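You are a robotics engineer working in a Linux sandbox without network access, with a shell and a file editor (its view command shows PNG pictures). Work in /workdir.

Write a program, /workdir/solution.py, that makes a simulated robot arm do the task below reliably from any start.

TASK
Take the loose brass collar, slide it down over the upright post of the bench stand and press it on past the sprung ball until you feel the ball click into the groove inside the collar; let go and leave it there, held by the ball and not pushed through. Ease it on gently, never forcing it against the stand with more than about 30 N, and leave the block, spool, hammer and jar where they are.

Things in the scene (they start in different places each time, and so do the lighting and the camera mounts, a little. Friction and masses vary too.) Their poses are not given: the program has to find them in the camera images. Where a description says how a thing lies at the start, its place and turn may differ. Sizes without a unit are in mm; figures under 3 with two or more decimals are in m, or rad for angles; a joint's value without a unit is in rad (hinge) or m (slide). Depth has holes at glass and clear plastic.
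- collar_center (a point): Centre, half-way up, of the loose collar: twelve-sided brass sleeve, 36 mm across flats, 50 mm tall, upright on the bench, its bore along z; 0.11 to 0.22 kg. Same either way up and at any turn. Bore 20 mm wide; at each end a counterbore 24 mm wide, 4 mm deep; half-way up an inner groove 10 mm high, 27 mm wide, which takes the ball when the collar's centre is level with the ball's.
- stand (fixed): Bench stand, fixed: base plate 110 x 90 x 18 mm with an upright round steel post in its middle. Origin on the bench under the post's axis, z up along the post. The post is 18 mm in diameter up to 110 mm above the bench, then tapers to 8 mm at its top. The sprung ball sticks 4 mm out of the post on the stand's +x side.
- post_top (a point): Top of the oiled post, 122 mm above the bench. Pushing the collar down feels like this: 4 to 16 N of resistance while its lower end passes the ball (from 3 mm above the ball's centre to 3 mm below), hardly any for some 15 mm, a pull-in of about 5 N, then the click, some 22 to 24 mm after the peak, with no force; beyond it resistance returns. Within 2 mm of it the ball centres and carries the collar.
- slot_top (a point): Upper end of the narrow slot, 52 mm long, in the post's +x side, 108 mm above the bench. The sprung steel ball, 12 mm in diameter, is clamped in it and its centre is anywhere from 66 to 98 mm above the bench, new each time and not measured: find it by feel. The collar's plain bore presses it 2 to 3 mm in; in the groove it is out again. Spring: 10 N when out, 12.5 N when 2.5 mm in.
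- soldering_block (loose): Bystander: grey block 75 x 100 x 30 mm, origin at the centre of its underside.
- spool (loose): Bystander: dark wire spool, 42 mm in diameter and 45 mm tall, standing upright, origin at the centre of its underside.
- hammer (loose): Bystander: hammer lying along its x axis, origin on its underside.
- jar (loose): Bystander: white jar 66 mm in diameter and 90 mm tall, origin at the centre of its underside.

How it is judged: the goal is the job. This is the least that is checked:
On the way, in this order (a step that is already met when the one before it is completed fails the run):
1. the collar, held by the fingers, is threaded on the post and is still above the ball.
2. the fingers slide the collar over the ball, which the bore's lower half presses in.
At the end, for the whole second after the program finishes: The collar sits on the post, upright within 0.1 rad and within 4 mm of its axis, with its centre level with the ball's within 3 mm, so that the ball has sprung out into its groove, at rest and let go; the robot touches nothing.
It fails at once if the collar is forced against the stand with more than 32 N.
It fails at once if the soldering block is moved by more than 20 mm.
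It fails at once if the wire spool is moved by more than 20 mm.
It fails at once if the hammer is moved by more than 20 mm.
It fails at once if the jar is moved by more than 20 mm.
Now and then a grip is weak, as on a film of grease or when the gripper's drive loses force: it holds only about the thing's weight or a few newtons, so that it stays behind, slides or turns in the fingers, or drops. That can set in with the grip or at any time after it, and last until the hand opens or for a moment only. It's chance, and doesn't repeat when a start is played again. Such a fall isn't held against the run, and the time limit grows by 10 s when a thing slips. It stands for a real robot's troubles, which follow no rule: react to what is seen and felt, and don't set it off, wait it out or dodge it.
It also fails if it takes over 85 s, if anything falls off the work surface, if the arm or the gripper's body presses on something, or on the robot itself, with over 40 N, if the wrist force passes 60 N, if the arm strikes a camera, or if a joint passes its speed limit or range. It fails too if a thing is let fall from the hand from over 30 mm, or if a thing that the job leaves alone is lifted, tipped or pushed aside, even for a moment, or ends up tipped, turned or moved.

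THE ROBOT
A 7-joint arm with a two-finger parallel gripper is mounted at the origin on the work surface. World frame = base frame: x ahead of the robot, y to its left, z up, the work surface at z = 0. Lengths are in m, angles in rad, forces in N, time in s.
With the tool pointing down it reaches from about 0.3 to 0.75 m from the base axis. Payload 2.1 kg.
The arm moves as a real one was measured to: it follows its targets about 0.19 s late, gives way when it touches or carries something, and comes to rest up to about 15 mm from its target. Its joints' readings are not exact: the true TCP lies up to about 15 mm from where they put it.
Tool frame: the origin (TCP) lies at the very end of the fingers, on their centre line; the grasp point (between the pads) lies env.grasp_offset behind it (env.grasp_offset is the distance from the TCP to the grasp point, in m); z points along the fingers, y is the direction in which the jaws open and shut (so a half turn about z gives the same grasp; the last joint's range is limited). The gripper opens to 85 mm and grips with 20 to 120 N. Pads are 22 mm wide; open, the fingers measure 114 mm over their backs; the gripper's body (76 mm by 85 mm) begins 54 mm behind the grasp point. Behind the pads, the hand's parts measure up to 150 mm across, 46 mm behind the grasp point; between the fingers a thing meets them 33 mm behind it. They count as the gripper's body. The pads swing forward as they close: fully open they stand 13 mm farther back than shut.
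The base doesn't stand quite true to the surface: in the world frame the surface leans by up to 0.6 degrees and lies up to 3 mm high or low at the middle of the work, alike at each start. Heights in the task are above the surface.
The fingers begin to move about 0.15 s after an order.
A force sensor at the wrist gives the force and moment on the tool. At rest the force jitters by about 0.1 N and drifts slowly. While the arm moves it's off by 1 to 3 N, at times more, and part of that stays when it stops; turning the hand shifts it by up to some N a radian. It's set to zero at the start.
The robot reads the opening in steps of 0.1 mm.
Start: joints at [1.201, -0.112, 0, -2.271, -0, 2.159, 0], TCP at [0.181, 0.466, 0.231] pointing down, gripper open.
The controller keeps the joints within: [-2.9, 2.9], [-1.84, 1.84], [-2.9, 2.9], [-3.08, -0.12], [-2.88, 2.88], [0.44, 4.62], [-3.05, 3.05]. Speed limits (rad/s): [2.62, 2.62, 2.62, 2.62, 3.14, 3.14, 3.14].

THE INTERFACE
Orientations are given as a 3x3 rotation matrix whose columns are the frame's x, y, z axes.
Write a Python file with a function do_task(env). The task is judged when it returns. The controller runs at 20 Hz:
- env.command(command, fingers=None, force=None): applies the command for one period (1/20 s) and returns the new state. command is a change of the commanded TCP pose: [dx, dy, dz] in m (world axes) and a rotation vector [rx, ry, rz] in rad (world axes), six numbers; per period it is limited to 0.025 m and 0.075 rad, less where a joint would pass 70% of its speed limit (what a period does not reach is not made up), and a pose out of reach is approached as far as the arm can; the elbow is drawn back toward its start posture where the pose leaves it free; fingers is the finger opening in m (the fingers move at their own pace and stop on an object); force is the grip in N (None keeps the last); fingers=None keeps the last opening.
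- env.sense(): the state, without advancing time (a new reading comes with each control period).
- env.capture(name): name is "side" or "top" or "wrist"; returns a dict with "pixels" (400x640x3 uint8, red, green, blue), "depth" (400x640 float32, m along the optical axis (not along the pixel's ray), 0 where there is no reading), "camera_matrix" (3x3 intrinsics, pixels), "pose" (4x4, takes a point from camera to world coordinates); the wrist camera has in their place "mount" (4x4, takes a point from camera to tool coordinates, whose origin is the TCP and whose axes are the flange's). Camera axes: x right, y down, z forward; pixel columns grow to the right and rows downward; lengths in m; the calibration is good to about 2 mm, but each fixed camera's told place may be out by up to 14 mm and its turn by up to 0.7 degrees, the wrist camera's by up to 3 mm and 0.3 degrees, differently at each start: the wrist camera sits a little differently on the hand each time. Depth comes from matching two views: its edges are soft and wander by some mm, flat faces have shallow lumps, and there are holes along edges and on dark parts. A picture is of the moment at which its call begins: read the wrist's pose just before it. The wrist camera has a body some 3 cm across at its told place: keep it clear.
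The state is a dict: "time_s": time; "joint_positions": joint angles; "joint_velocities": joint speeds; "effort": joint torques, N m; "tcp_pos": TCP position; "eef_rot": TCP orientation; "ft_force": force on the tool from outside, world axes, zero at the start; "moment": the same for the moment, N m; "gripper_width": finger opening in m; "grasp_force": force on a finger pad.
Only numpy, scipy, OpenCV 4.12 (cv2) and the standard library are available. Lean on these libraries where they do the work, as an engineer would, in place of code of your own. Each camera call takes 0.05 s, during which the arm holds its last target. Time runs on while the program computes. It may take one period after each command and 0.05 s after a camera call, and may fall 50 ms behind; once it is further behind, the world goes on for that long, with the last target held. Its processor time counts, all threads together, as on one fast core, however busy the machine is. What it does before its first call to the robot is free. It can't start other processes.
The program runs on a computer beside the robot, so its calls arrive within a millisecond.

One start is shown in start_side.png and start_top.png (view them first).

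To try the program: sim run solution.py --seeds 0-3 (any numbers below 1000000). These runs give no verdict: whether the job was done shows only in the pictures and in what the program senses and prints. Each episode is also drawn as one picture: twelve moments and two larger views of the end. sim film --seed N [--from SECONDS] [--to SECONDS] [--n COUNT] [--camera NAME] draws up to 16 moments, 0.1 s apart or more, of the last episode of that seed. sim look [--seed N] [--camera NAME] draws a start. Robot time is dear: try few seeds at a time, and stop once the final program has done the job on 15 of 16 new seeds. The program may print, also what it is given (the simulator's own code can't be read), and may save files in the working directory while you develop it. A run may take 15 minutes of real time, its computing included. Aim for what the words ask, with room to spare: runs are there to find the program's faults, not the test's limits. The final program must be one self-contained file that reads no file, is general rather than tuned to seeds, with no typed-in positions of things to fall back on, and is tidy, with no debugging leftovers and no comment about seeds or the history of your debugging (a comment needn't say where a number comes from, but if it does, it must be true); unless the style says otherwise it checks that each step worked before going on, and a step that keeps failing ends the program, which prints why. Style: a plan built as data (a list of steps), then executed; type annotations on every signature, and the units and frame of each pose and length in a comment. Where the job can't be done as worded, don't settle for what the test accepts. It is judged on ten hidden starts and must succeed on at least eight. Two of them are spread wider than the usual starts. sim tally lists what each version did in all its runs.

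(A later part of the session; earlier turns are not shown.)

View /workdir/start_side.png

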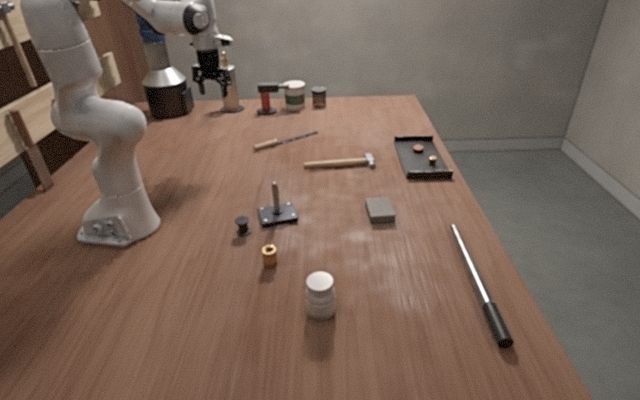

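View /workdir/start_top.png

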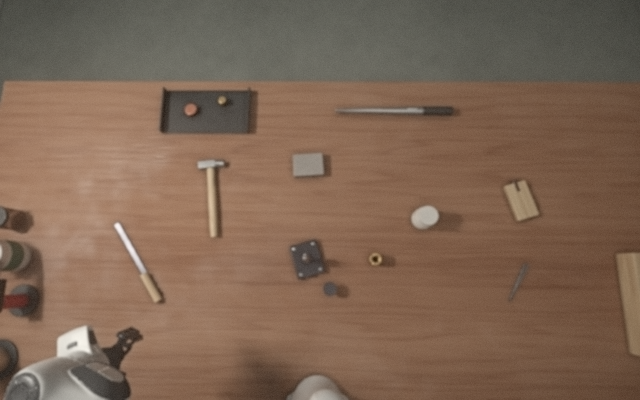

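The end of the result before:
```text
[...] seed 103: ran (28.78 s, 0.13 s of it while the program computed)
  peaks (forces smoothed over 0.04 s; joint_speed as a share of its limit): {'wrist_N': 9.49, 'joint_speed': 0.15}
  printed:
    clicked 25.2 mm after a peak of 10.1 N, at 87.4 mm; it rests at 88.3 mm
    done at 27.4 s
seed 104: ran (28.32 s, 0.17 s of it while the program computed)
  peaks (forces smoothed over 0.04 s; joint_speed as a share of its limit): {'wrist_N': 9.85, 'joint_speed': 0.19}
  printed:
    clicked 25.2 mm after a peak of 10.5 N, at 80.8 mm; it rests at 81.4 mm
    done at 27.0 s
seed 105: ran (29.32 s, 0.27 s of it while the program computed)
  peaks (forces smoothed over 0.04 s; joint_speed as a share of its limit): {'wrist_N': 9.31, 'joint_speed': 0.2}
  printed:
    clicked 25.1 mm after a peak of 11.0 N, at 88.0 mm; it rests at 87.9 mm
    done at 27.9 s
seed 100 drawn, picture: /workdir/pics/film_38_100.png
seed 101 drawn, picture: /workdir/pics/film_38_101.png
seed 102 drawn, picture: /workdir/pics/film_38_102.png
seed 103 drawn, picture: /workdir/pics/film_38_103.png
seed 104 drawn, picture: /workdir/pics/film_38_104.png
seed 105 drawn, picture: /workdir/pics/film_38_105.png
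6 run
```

```bash
cd /workdir; cp solution.py t.py; cat >> t.py <<'E'

def do_task(env):
    np.set_printoptions(precision=3,suppress=True)
    arm=Arm(env)
    for r,az,dy in((.33,-.7,1.2),(.36,.55,0),(.74,-.3,0)):
        p=turn(UP*az)@[r,0,0];R=pointing_down(az+dy)
        try:
            arm.move(p+UP*.18+.04*R[:,0],R,within=.005);arm.look();arm.move(p+UP*.07,R,within=.004);arm.move(p+UP*.045,speed=.05,within=.0015)
            print(r,arm.state['time_s'],(arm.pos-arm.goal_pos)*1e3,rotvec_of(arm.rot@R.T),arm.state['joint_positions'],arm.bias_pos,arm.bias_rot)
            arm.move(p+UP*.18,within=.01)
        except StepFailed as e: print(r,e)
E
sim run t.py --seeds 1
```

```bash
cd /workdir; sim run solution.py --seeds 106-110 | grep -v drawn
```

```text
seed 1: ran (26.95 s)
  peaks (forces smoothed over 0.04 s; joint_speed as a share of its limit): {'wrist_N': 0.91, 'joint_speed': 0.4}
  printed:
    0.33 7.4 [ 0.971 -0.274 -0.784] [ 0.001 -0.    -0.   ] [-0.265 -0.166 -0.507 -2.957 -0.269  2.826 -1.012] [ 0.006 -0.005 -0.002] [-0.003 -0.012  0.005]
    0.36 15.45 [ 0.172  0.653 -0.455] [ 0.001 -0.001  0.001] [ 0.389 -0.082  0.174 -2.871 -0.007  2.813  0.018] [ 0.005  0.004 -0.001] [ 0.003 -0.012 -0.002]
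    0.74 24.15 [ 0.951 -0.66   0.52 ] [-0.001 -0.007 -0.003] [-0.252  0.823 -0.053 -1.39   0.013  2.242  0.007] [ 0.008 -0.005 -0.001] [-0.005 -0.011 -0.004]
seed 1 drawn, picture: /workdir/pics/film_39_1.png
1 run
```

```text
seed 106: ran (31.14 s, 0.19 s of it while the program computed)
  peaks (forces smoothed over 0.04 s; joint_speed as a share of its limit): {'wrist_N': 9.65, 'joint_speed': 0.25}
  printed:
    clicked 25.2 mm after a peak of 11.3 N, at 65.6 mm; it rests at 66.4 mm
    done at 29.8 s
seed 107: ran (31.4 s, 0.1 s of it while the program computed)
  peaks (forces smoothed over 0.04 s; joint_speed as a share of its limit): {'wrist_N': 8.81, 'joint_speed': 0.21}
  printed:
    clicked 25.1 mm after a peak of 11.1 N, at 70.5 mm; it rests at 71.2 mm
    done at 30.1 s
seed 108: ran (29.77 s, 0.17 s of it while the program computed)
  peaks (forces smoothed over 0.04 s; joint_speed as a share of its limit): {'wrist_N': 10.05, 'joint_speed': 0.23}
  printed:
    clicked 25.3 mm after a peak of 11.3 N, at 80.5 mm; it rests at 81.5 mm
    done at 28.4 s
seed 109: ran (45.3 s, 0.25 s of it while the program computed)
  peaks (forces smoothed over 0.04 s; joint_speed as a share of its limit): {'wrist_N': 10.51, 'joint_speed': 0.36}
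  printed:
    21.7 s, pass_ball: the collar slipped: it is 18.5 mm deep in the fingers and turned by 0.09 rad
    clicked 25.2 mm after a peak of 12.0 N, at 79.8 mm; it rests at 80.7 mm
    done at 43.9 s
seed 110: ran (30.92 s, 0.17 s of it while the program computed)
  peaks (forces smoothed over 0.04 s; joint_speed as a share of its limit): {'wrist_N': 9.75, 'joint_speed': 0.16}
  printed:
    clicked 25.0 mm after a peak of 11.9 N, at 72.8 mm; it rests at 73.1 mm
    done at 29.6 s
5 run
```

```bash
cd /workdir; sim run solution.py --seeds 111-115 | grep -v drawn; sim tally; python3 - <<'E'
import cv2,glob,numpy as np
ims=[]
for s in range(100,116):
    f=sorted(glob.glob(f'pics/film_*_{s}.png'))[-1];im=cv2.imread(f)[675:,:600]
    ims.append(cv2.putText(cv2.resize(im,(440,330)),str(s),(5,40),0,.8,(255,0,0),2))
cv2.imwrite('m.png',np.vstack([np.hstack(ims[i:i+4]) for i in range(0,16,4)]))
E
```

View /workdir/m.png

```text
seed 111: ran (30.08 s, 0.18 s of it while the program computed)
  peaks (forces smoothed over 0.04 s; joint_speed as a share of its limit): {'wrist_N': 8.65, 'joint_speed': 0.22}
  printed:
    clicked 24.0 mm after a peak of 9.8 N, at 85.6 mm; it rests at 86.7 mm
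    done at 28.8 s
seed 112: ran (43.24 s, 0.24 s of it while the program computed)
  peaks (forces smoothed over 0.04 s; joint_speed as a share of its limit): {'wrist_N': 9.24, 'joint_speed': 0.19}
  printed:
    21.3 s, pass_ball: the collar slipped: it is 19.2 mm deep in the fingers and turned by 0.03 rad
    clicked 24.8 mm after a peak of 11.1 N, at 89.6 mm; it rests at 90.2 mm
    done at 41.9 s
seed 113: ran (44.43 s, 0.23 s of it while the program computed)
  peaks (forces smoothed over 0.04 s; joint_speed as a share of its limit): {'wrist_N': 9.19, 'joint_speed': 0.18}
  printed:
    20.9 s, pass_ball: the collar slipped: it is 18.5 mm deep in the fingers and turned by 0.08 rad
    clicked 24.9 mm after a peak of 11.1 N, at 82.9 mm; it rests at 83.5 mm
    done at 43.1 s
seed 114: ran (32.26 s, 0.21 s of it while the program computed)
  peaks (forces smoothed over 0.04 s; joint_speed as a share of its limit): {'wrist_N': 9.51, 'joint_speed': 0.17}
  printed:
    clicked 25.1 mm after a peak of 11.1 N, at 64.2 mm; it rests at 64.8 mm
    done at 30.9 s
seed 115: ran (31.45 s, 0.25 s of it while the program computed)
  peaks (forces smoothed over 0.04 s; joint_speed as a share of its limit): {'wrist_N': 9.84, 'joint_speed': 0.14}
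  printed:
    clicked 25.2 mm after a peak of 10.3 N, at 69.4 mm; it rests at 70.3 mm
    done at 30.1 s
5 run
versions 1-6: 21 runs
version 7, t.py: 1 runs, on seeds 12; peak wrist force 5 N, highest fall 0 mm, largest shift of a thing to be left alone 0 mm
version 8, t.py: 1 runs, on seeds 8; peak wrist force 9 N, highest fall 118 mm, largest shift of a thing to be left alone 0 mm
version 9, t.py: 1 runs, on seeds 11; peak wrist force 10 N, highest fall 17 mm, largest shift of a thing to be left alone 0 mm
version 10, t.py: 1 runs, on seeds 12; peak wrist force 9 N, highest fall 0 mm, largest shift of a thing to be left alone 0 mm
version 11, t.py: 2 runs, on seeds 13-14; peak wrist force 11 N, highest fall 90 mm, largest shift of a thing to be left alone 1 mm
version 12, t.py: 1 runs, on seeds 9; peak wrist force 9 N, highest fall 33 mm, largest shift of a thing to be left alone 0 mm
version 13, t.py: 1 runs, on seeds 16; peak wrist force 9 N, highest fall 0 mm, largest shift of a thing to be left alone 0 mm
version 14, t.py: 1 runs, on seeds 17; peak wrist force 12 N, highest fall 0 mm, largest shift of a thing to be left alone 0 mm
version 15, t.py: 1 runs, on seeds 18; peak wrist force 9 N, highest fall 0 mm, largest shift of a thing to be left alone 0 mm
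version 16, t.py: 1 runs, on seeds 19; peak wrist force 10 N, highest fall 0 mm, largest shift of a thing to be left alone 0 mm
version 17, solution.py as it stands: 16 runs, on seeds 100-115; peak wrist force 10 N, highest fall 0 mm, largest shift of a thing to be left alone 0 mm
version 18, t.py: 1 runs, on seeds 1; peak wrist force 1 N, highest fall 0 mm, largest shift of a thing to be left alone 0 mm
```

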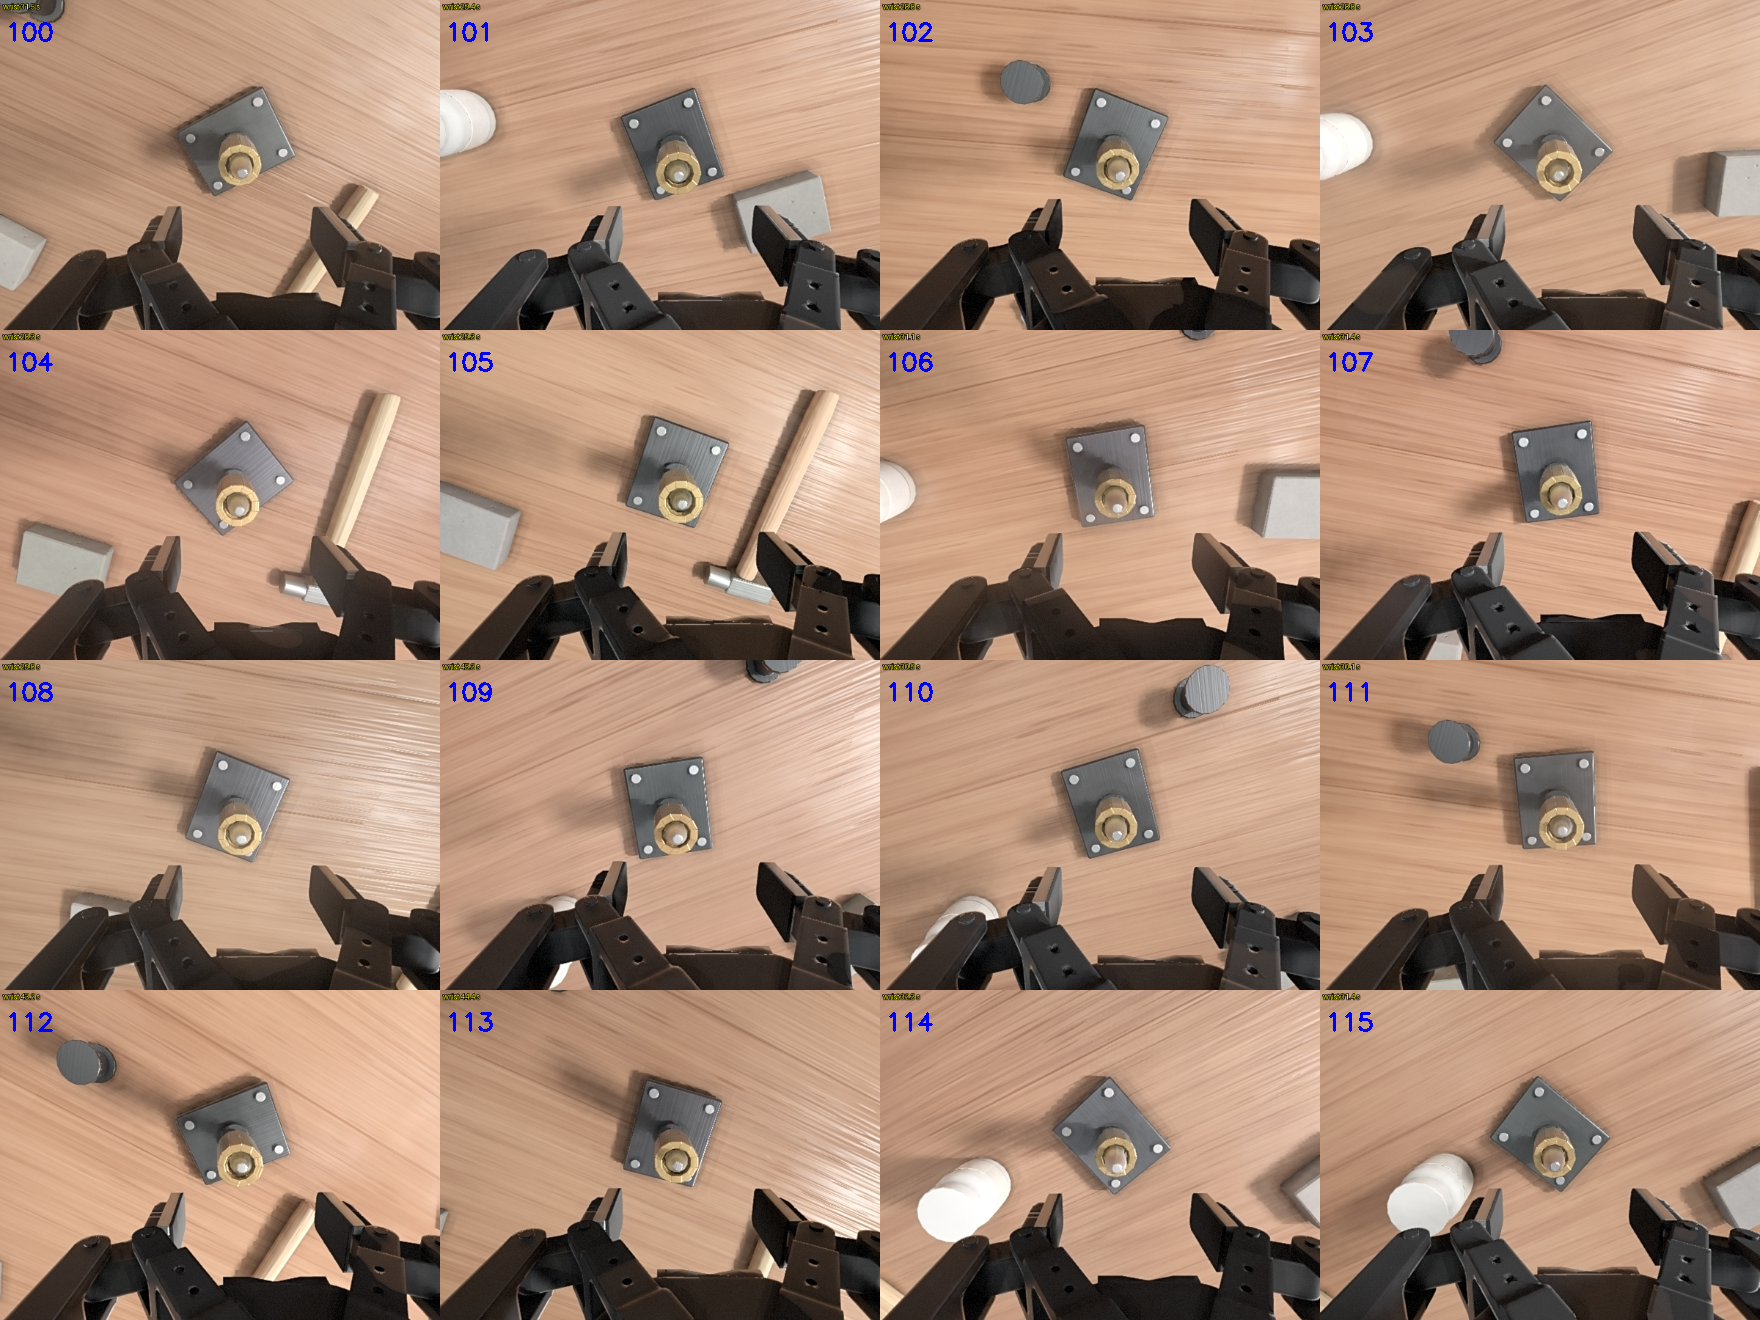

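```bash
cd /workdir; cp solution.py t.py; cat >> t.py <<'E'

import pickle,time
def do_task(env):
    arm=Arm(env);job=Job(arm,arm.pos);survey(job);g=job.stand_on_map;R=pointing_down(azimuth(g))
    arm.move(at_height(g,.18)+.04*R[:,0],R,speed=.35,within=.006);P,_=arm.look();post=find_post(P,g)
    k=(np.abs(P[...,2]-.018)<.002)&(np.linalg.norm(P[...,:2]-post[:2],axis=-1)<.075)
    _,sd,an=cv2.minAreaRect(P[k][:,:2].astype('f4')*1000);long=np.radians(an+(90 if sd[1]>sd[0] else 0))
    out=[];d=(long+np.pi/2-azimuth(g)+np.pi/2)%np.pi-np.pi/2
    for dd,pitch in((d,.45),(d-np.sign(d)*.7,.45)):
        R=pointing_down(azimuth(g)+dd,pitch)
        arm.move(at_height(post,.085)-.06*R[:,2]+.035*R[:,0],R,within=.006);arm.hold(.4)
        P,px=arm.look();st=env.sense();c=env.capture('wrist');T=np.eye(4);T[:3,:3]=arm.rot;T[:3,3]=arm.pos
        out.append(dict(c,T=T@c['mount'],post=find_post(P,post),post0=post,long=long))
    n='/workdir/d/b_%d.pkl'%time.time_ns();print(n,post,[o['post'] for o in out]);pickle.dump(out,open(n,'wb'))
E
for s in 114 112 100; do sim run t.py --seeds $s | grep -v drawn; done
cat > ball.py <<'E'
import pickle,glob,numpy as np,cv2,solution as S
rows=[[],[]]
for f in sorted(glob.glob('d/b_*')):
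  for i,c in enumerate(pickle.load(open(f,'rb'))):
    post=c['post'] if c['post'] is not None else c['post0'];K=c['camera_matrix'];Ti=np.linalg.inv(c['T'])
    u=np.array([np.cos(c['long']),np.sin(c['long']),0]);a,z=np.meshgrid(np.arange(-25,25,.1)/1e3,np.arange(130,50,-.1)/1e3)
    W=S.at_height(post,0)+a[...,None]*u+z[...,None]*S.UP;q=(W@Ti[:3,:3].T+Ti[:3,3])@K.T
    im=cv2.remap(c['pixels'][...,::-1].copy(),(q[...,0]/q[...,2]).astype('f4'),(q[...,1]/q[...,2]).astype('f4'),cv2.INTER_CUBIC)
    for h in range(55,130,5):
        y=(130-h)*10;cv2.line(im,(0,y),(90,y),(0,255,0));cv2.line(im,(410,y),(500,y),(0,255,0));cv2.putText(im,str(h),(0,y-2),0,.5,(0,255,255))
    rows[i].append(im)
    P=S.unproject(c,c['T']);d=P-S.at_height(post,0);r=np.linalg.norm(d[...,:2],axis=-1)
    k=(r>.0105)&(r<.0135)&(d[...,2]>.05)&(d[...,2]<.105)&(np.abs(d@u)>.0095);print(f,i,post,np.histogram(d[k][:,2]*1e3,np.arange(56,104,2))[0])
cv2.imwrite('m.png',np.vstack([np.hstack(r) for r in rows]))
E
python3 ball.py
```

View /workdir/m.png

```text
seed 114: ran (8.65 s, 0.05 s of it while the program computed)
  peaks (forces smoothed over 0.04 s; joint_speed as a share of its limit): {'wrist_N': 0.82, 'joint_speed': 0.69}
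  printed:
    /workdir/d/b_1799218059098690391.pkl [ 0.54960219 -0.26077627  0.12205374] [array([ 0.55311735, -0.25726906,  0.12219718]), array([ 0.55300662, -0.25543631,  0.12205182])]
1 run
seed 112: ran (8.91 s, 0.11 s of it while the program computed)
  peaks (forces smoothed over 0.04 s; joint_speed as a share of its limit): {'wrist_N': 1.15, 'joint_speed': 0.7}
  printed:
    /workdir/d/b_1799218079447745746.pkl [0.40332594 0.23404777 0.12131688] [array([0.40046732, 0.23532704, 0.12149906]), array([0.39944917, 0.24116986, 0.12153166])]
1 run
seed 100: stopped at 7.77 s: the program stopped with an error, or used up its computing time (7.77 s, 0.07 s of it while the program computed)
  peaks (forces smoothed over 0.04 s; joint_speed as a share of its limit): {'wrist_N': 0.94, 'joint_speed': 0.71}
  printed:
    Traceback (most recent call last):
      File "/workdir/t.py", line 942, in do_task
        arm.move(at_height(post,.085)-.06*R[:,2]+.035*R[:,0],R,within=.006);arm.hold(.4)
        ~~~~~~~~^^^^^^^^^^^^^^^^^^^^^^^^^^^^^^^^^^^^^^^^^^^^^^^^^^^^^^^^^^^
      File "/workdir/t.py", line 397, in move
        raise StepFailed(f"the arm stopped {error * 1000:.0f} mm from its goal")
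    program.StepFailed: the arm stopped 11 mm from its goal
1 run
d/b_1799218059098690391.pkl 0 [ 0.55311735 -0.25726906  0.12219718] [0 1 2 1 6 7 4 7 0 1 0 0 0 1 0 0 0 0 1 1 1 0 0]
d/b_1799218059098690391.pkl 1 [ 0.55300662 -0.25543631  0.12205182] [2 0 1 0 0 1 0 0 1 2 0 0 0 0 0 0 0 0 0 0 1 0 1]
d/b_1799218079447745746.pkl 0 [0.40046732 0.23532704 0.12149906] [ 1  0  0  0  1  0  1  1  2  0  0  0  2  4  1  2  2  5 14 13  5  1  0]
d/b_1799218079447745746.pkl 1 [0.39944917 0.24116986 0.12153166] [2 1 1 2 3 2 0 0 0 0 0 0 0 0 1 0 0 1 3 4 2 3 1]
```

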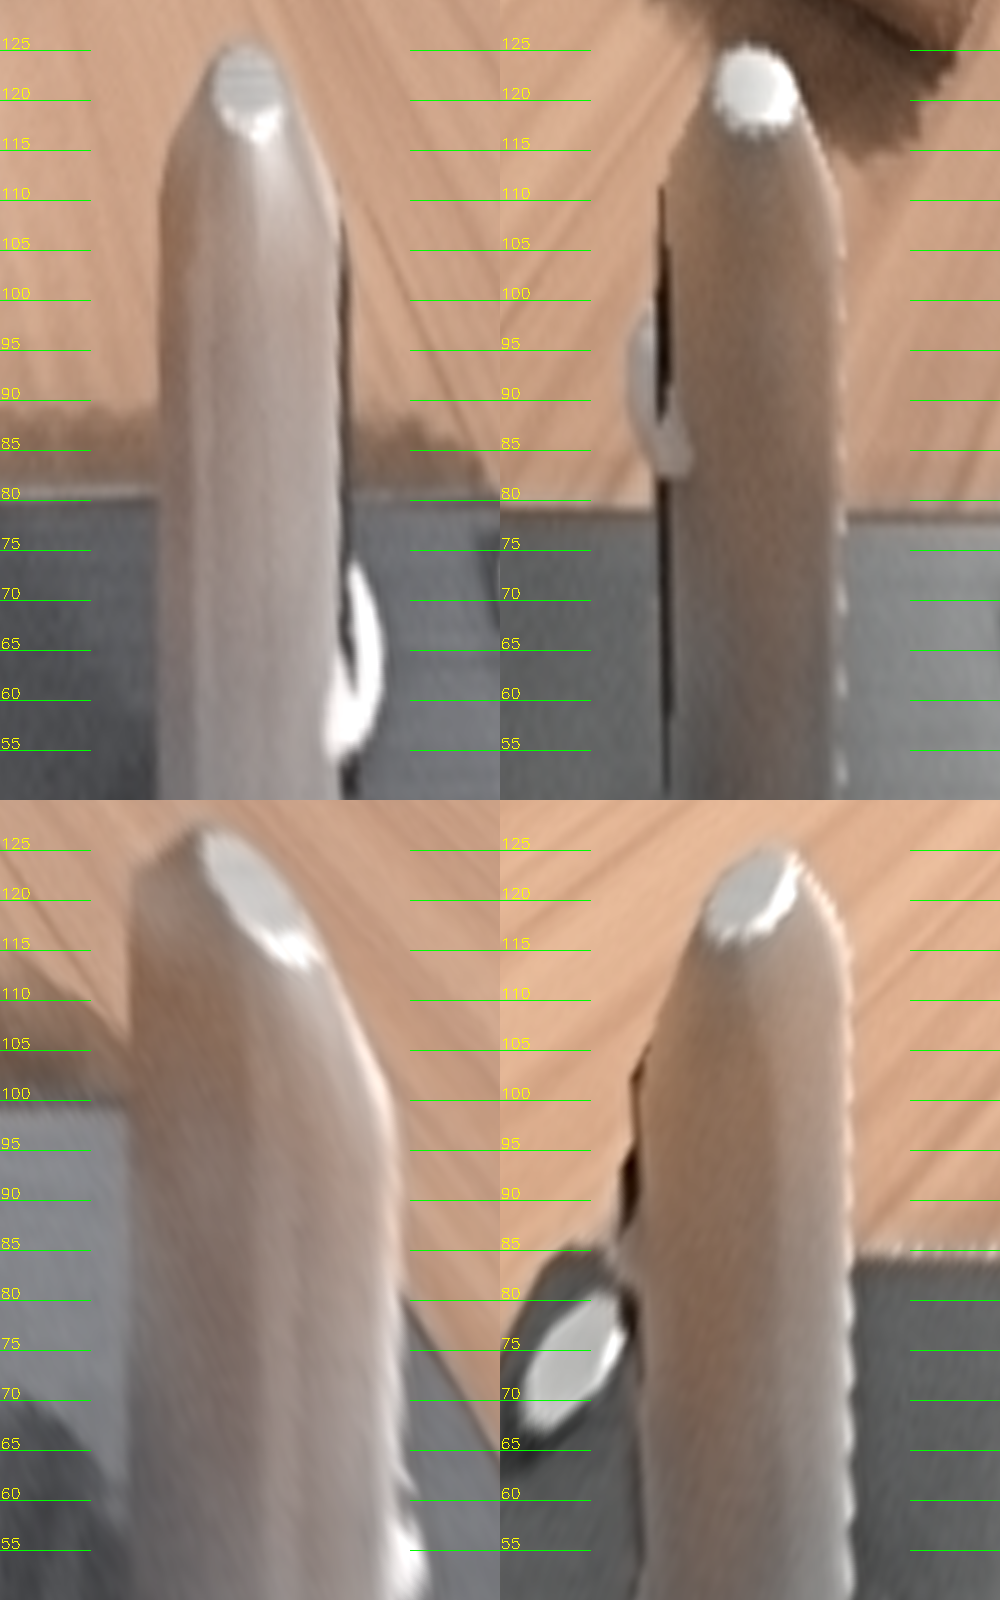

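```bash
cd /workdir; cat > ball2.py <<'E'
import pickle,glob,numpy as np,cv2,solution as S
ims=[]
for f,hs,rest in zip(sorted(glob.glob('d/b_*')),(1,1),(64.8,90.2)):
    c=pickle.load(open(f,'rb'))[0];post=c['post'];K=c['camera_matrix'];Ti=np.linalg.inv(c['T']);cam=c['T'][:3,3]
    u=np.array([np.cos(c['long']),np.sin(c['long']),0])*(1 if rest<70 else -1)
    def pr(W): q=(W@Ti[:3,:3].T+Ti[:3,3])@K.T;return q[...,:2]/q[...,2:]
    for dz in (0,1.5,3):
        b=S.at_height(post,(rest+dz)/1e3)+.007*u;o=(pr(b)-[25,25]).round().astype(int);Z=12
        im=cv2.resize(c['pixels'][o[1]:o[1]+50,o[0]:o[0]+50,::-1],None,fx=Z,fy=Z,interpolation=cv2.INTER_CUBIC)
        e=np.linalg.svd((b-cam)[None])[2][1:];t=np.linspace(0,6.28,40)
        for p in pr(b+.006*(np.cos(t)[:,None]*e[0]+np.sin(t)[:,None]*e[1])): cv2.circle(im,tuple(((p-o+.5)*Z).astype(int).tolist()),2,(0,0,255),-1)
        ims.append(cv2.putText(im,'rest+%.1f'%dz,(5,30),0,1,(255,0,0),2))
cv2.imwrite('m.png',np.vstack([np.hstack(ims[:3]),np.hstack(ims[3:])]))
for f in sorted(glob.glob('d/r_*'))[-9:]:
    log,_=pickle.load(open(f,'rb'));i=max(i for i,s in enumerate(log) if 'click_in' in s['names']);L=[s for s in log[i-8:] if {'click_in','test_hold'}&set(s['names'])]
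    z=np.array([(s['tcp_pos']-[0,0,s['bz']]+s['level']@s['eef_rot']@s['held'][0])[2] for s in L])*1e3;F=np.array([(s['ft_force']-s['rest'])[2] for s in L])
    print(f,'low edge %.1f  high edge %.1f  play %.1f'%(np.median(z[F>2]),np.median(z[F<-2]),np.median(z[F<-2])-np.median(z[F>2])))
E
python3 ball2.py
```

View /workdir/m.png

```text
d/r_16609026008.pkl low edge 80.5  high edge 84.1  play 3.6
d/r_16684772121.pkl low edge 81.4  high edge 85.0  play 3.6
d/r_16868073633.pkl low edge 66.1  high edge 69.5  play 3.3
d/r_16933615015.pkl low edge 90.7  high edge 94.3  play 3.6
d/r_17059916923.pkl low edge 66.7  high edge 70.3  play 3.6
d/r_17145541117.pkl low edge 85.4  high edge 89.1  play 3.7
d/r_17239074353.pkl low edge 83.6  high edge 87.2  play 3.6
d/r_17329924814.pkl low edge 87.4  high edge 91.1  play 3.7
d/r_17453262244.pkl low edge 77.9  high edge 81.5  play 3.6
```

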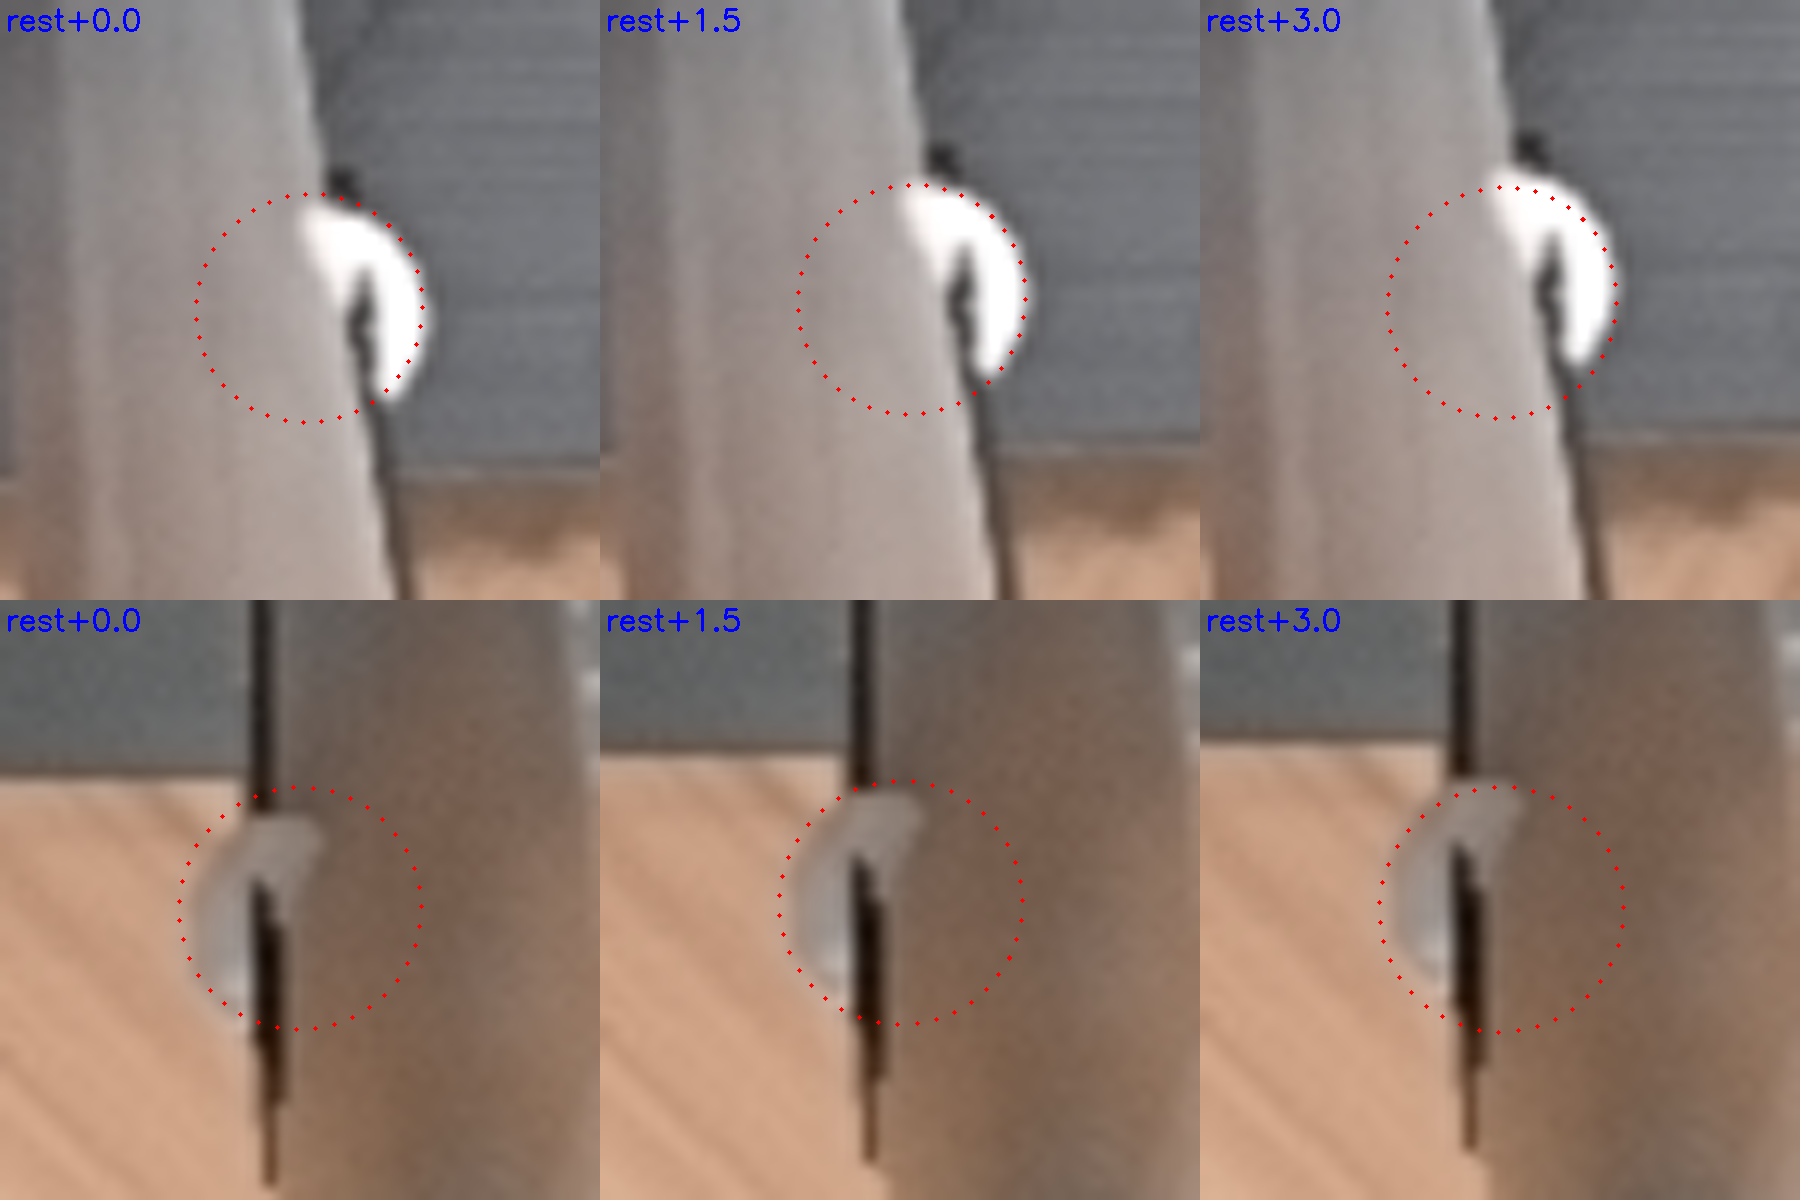

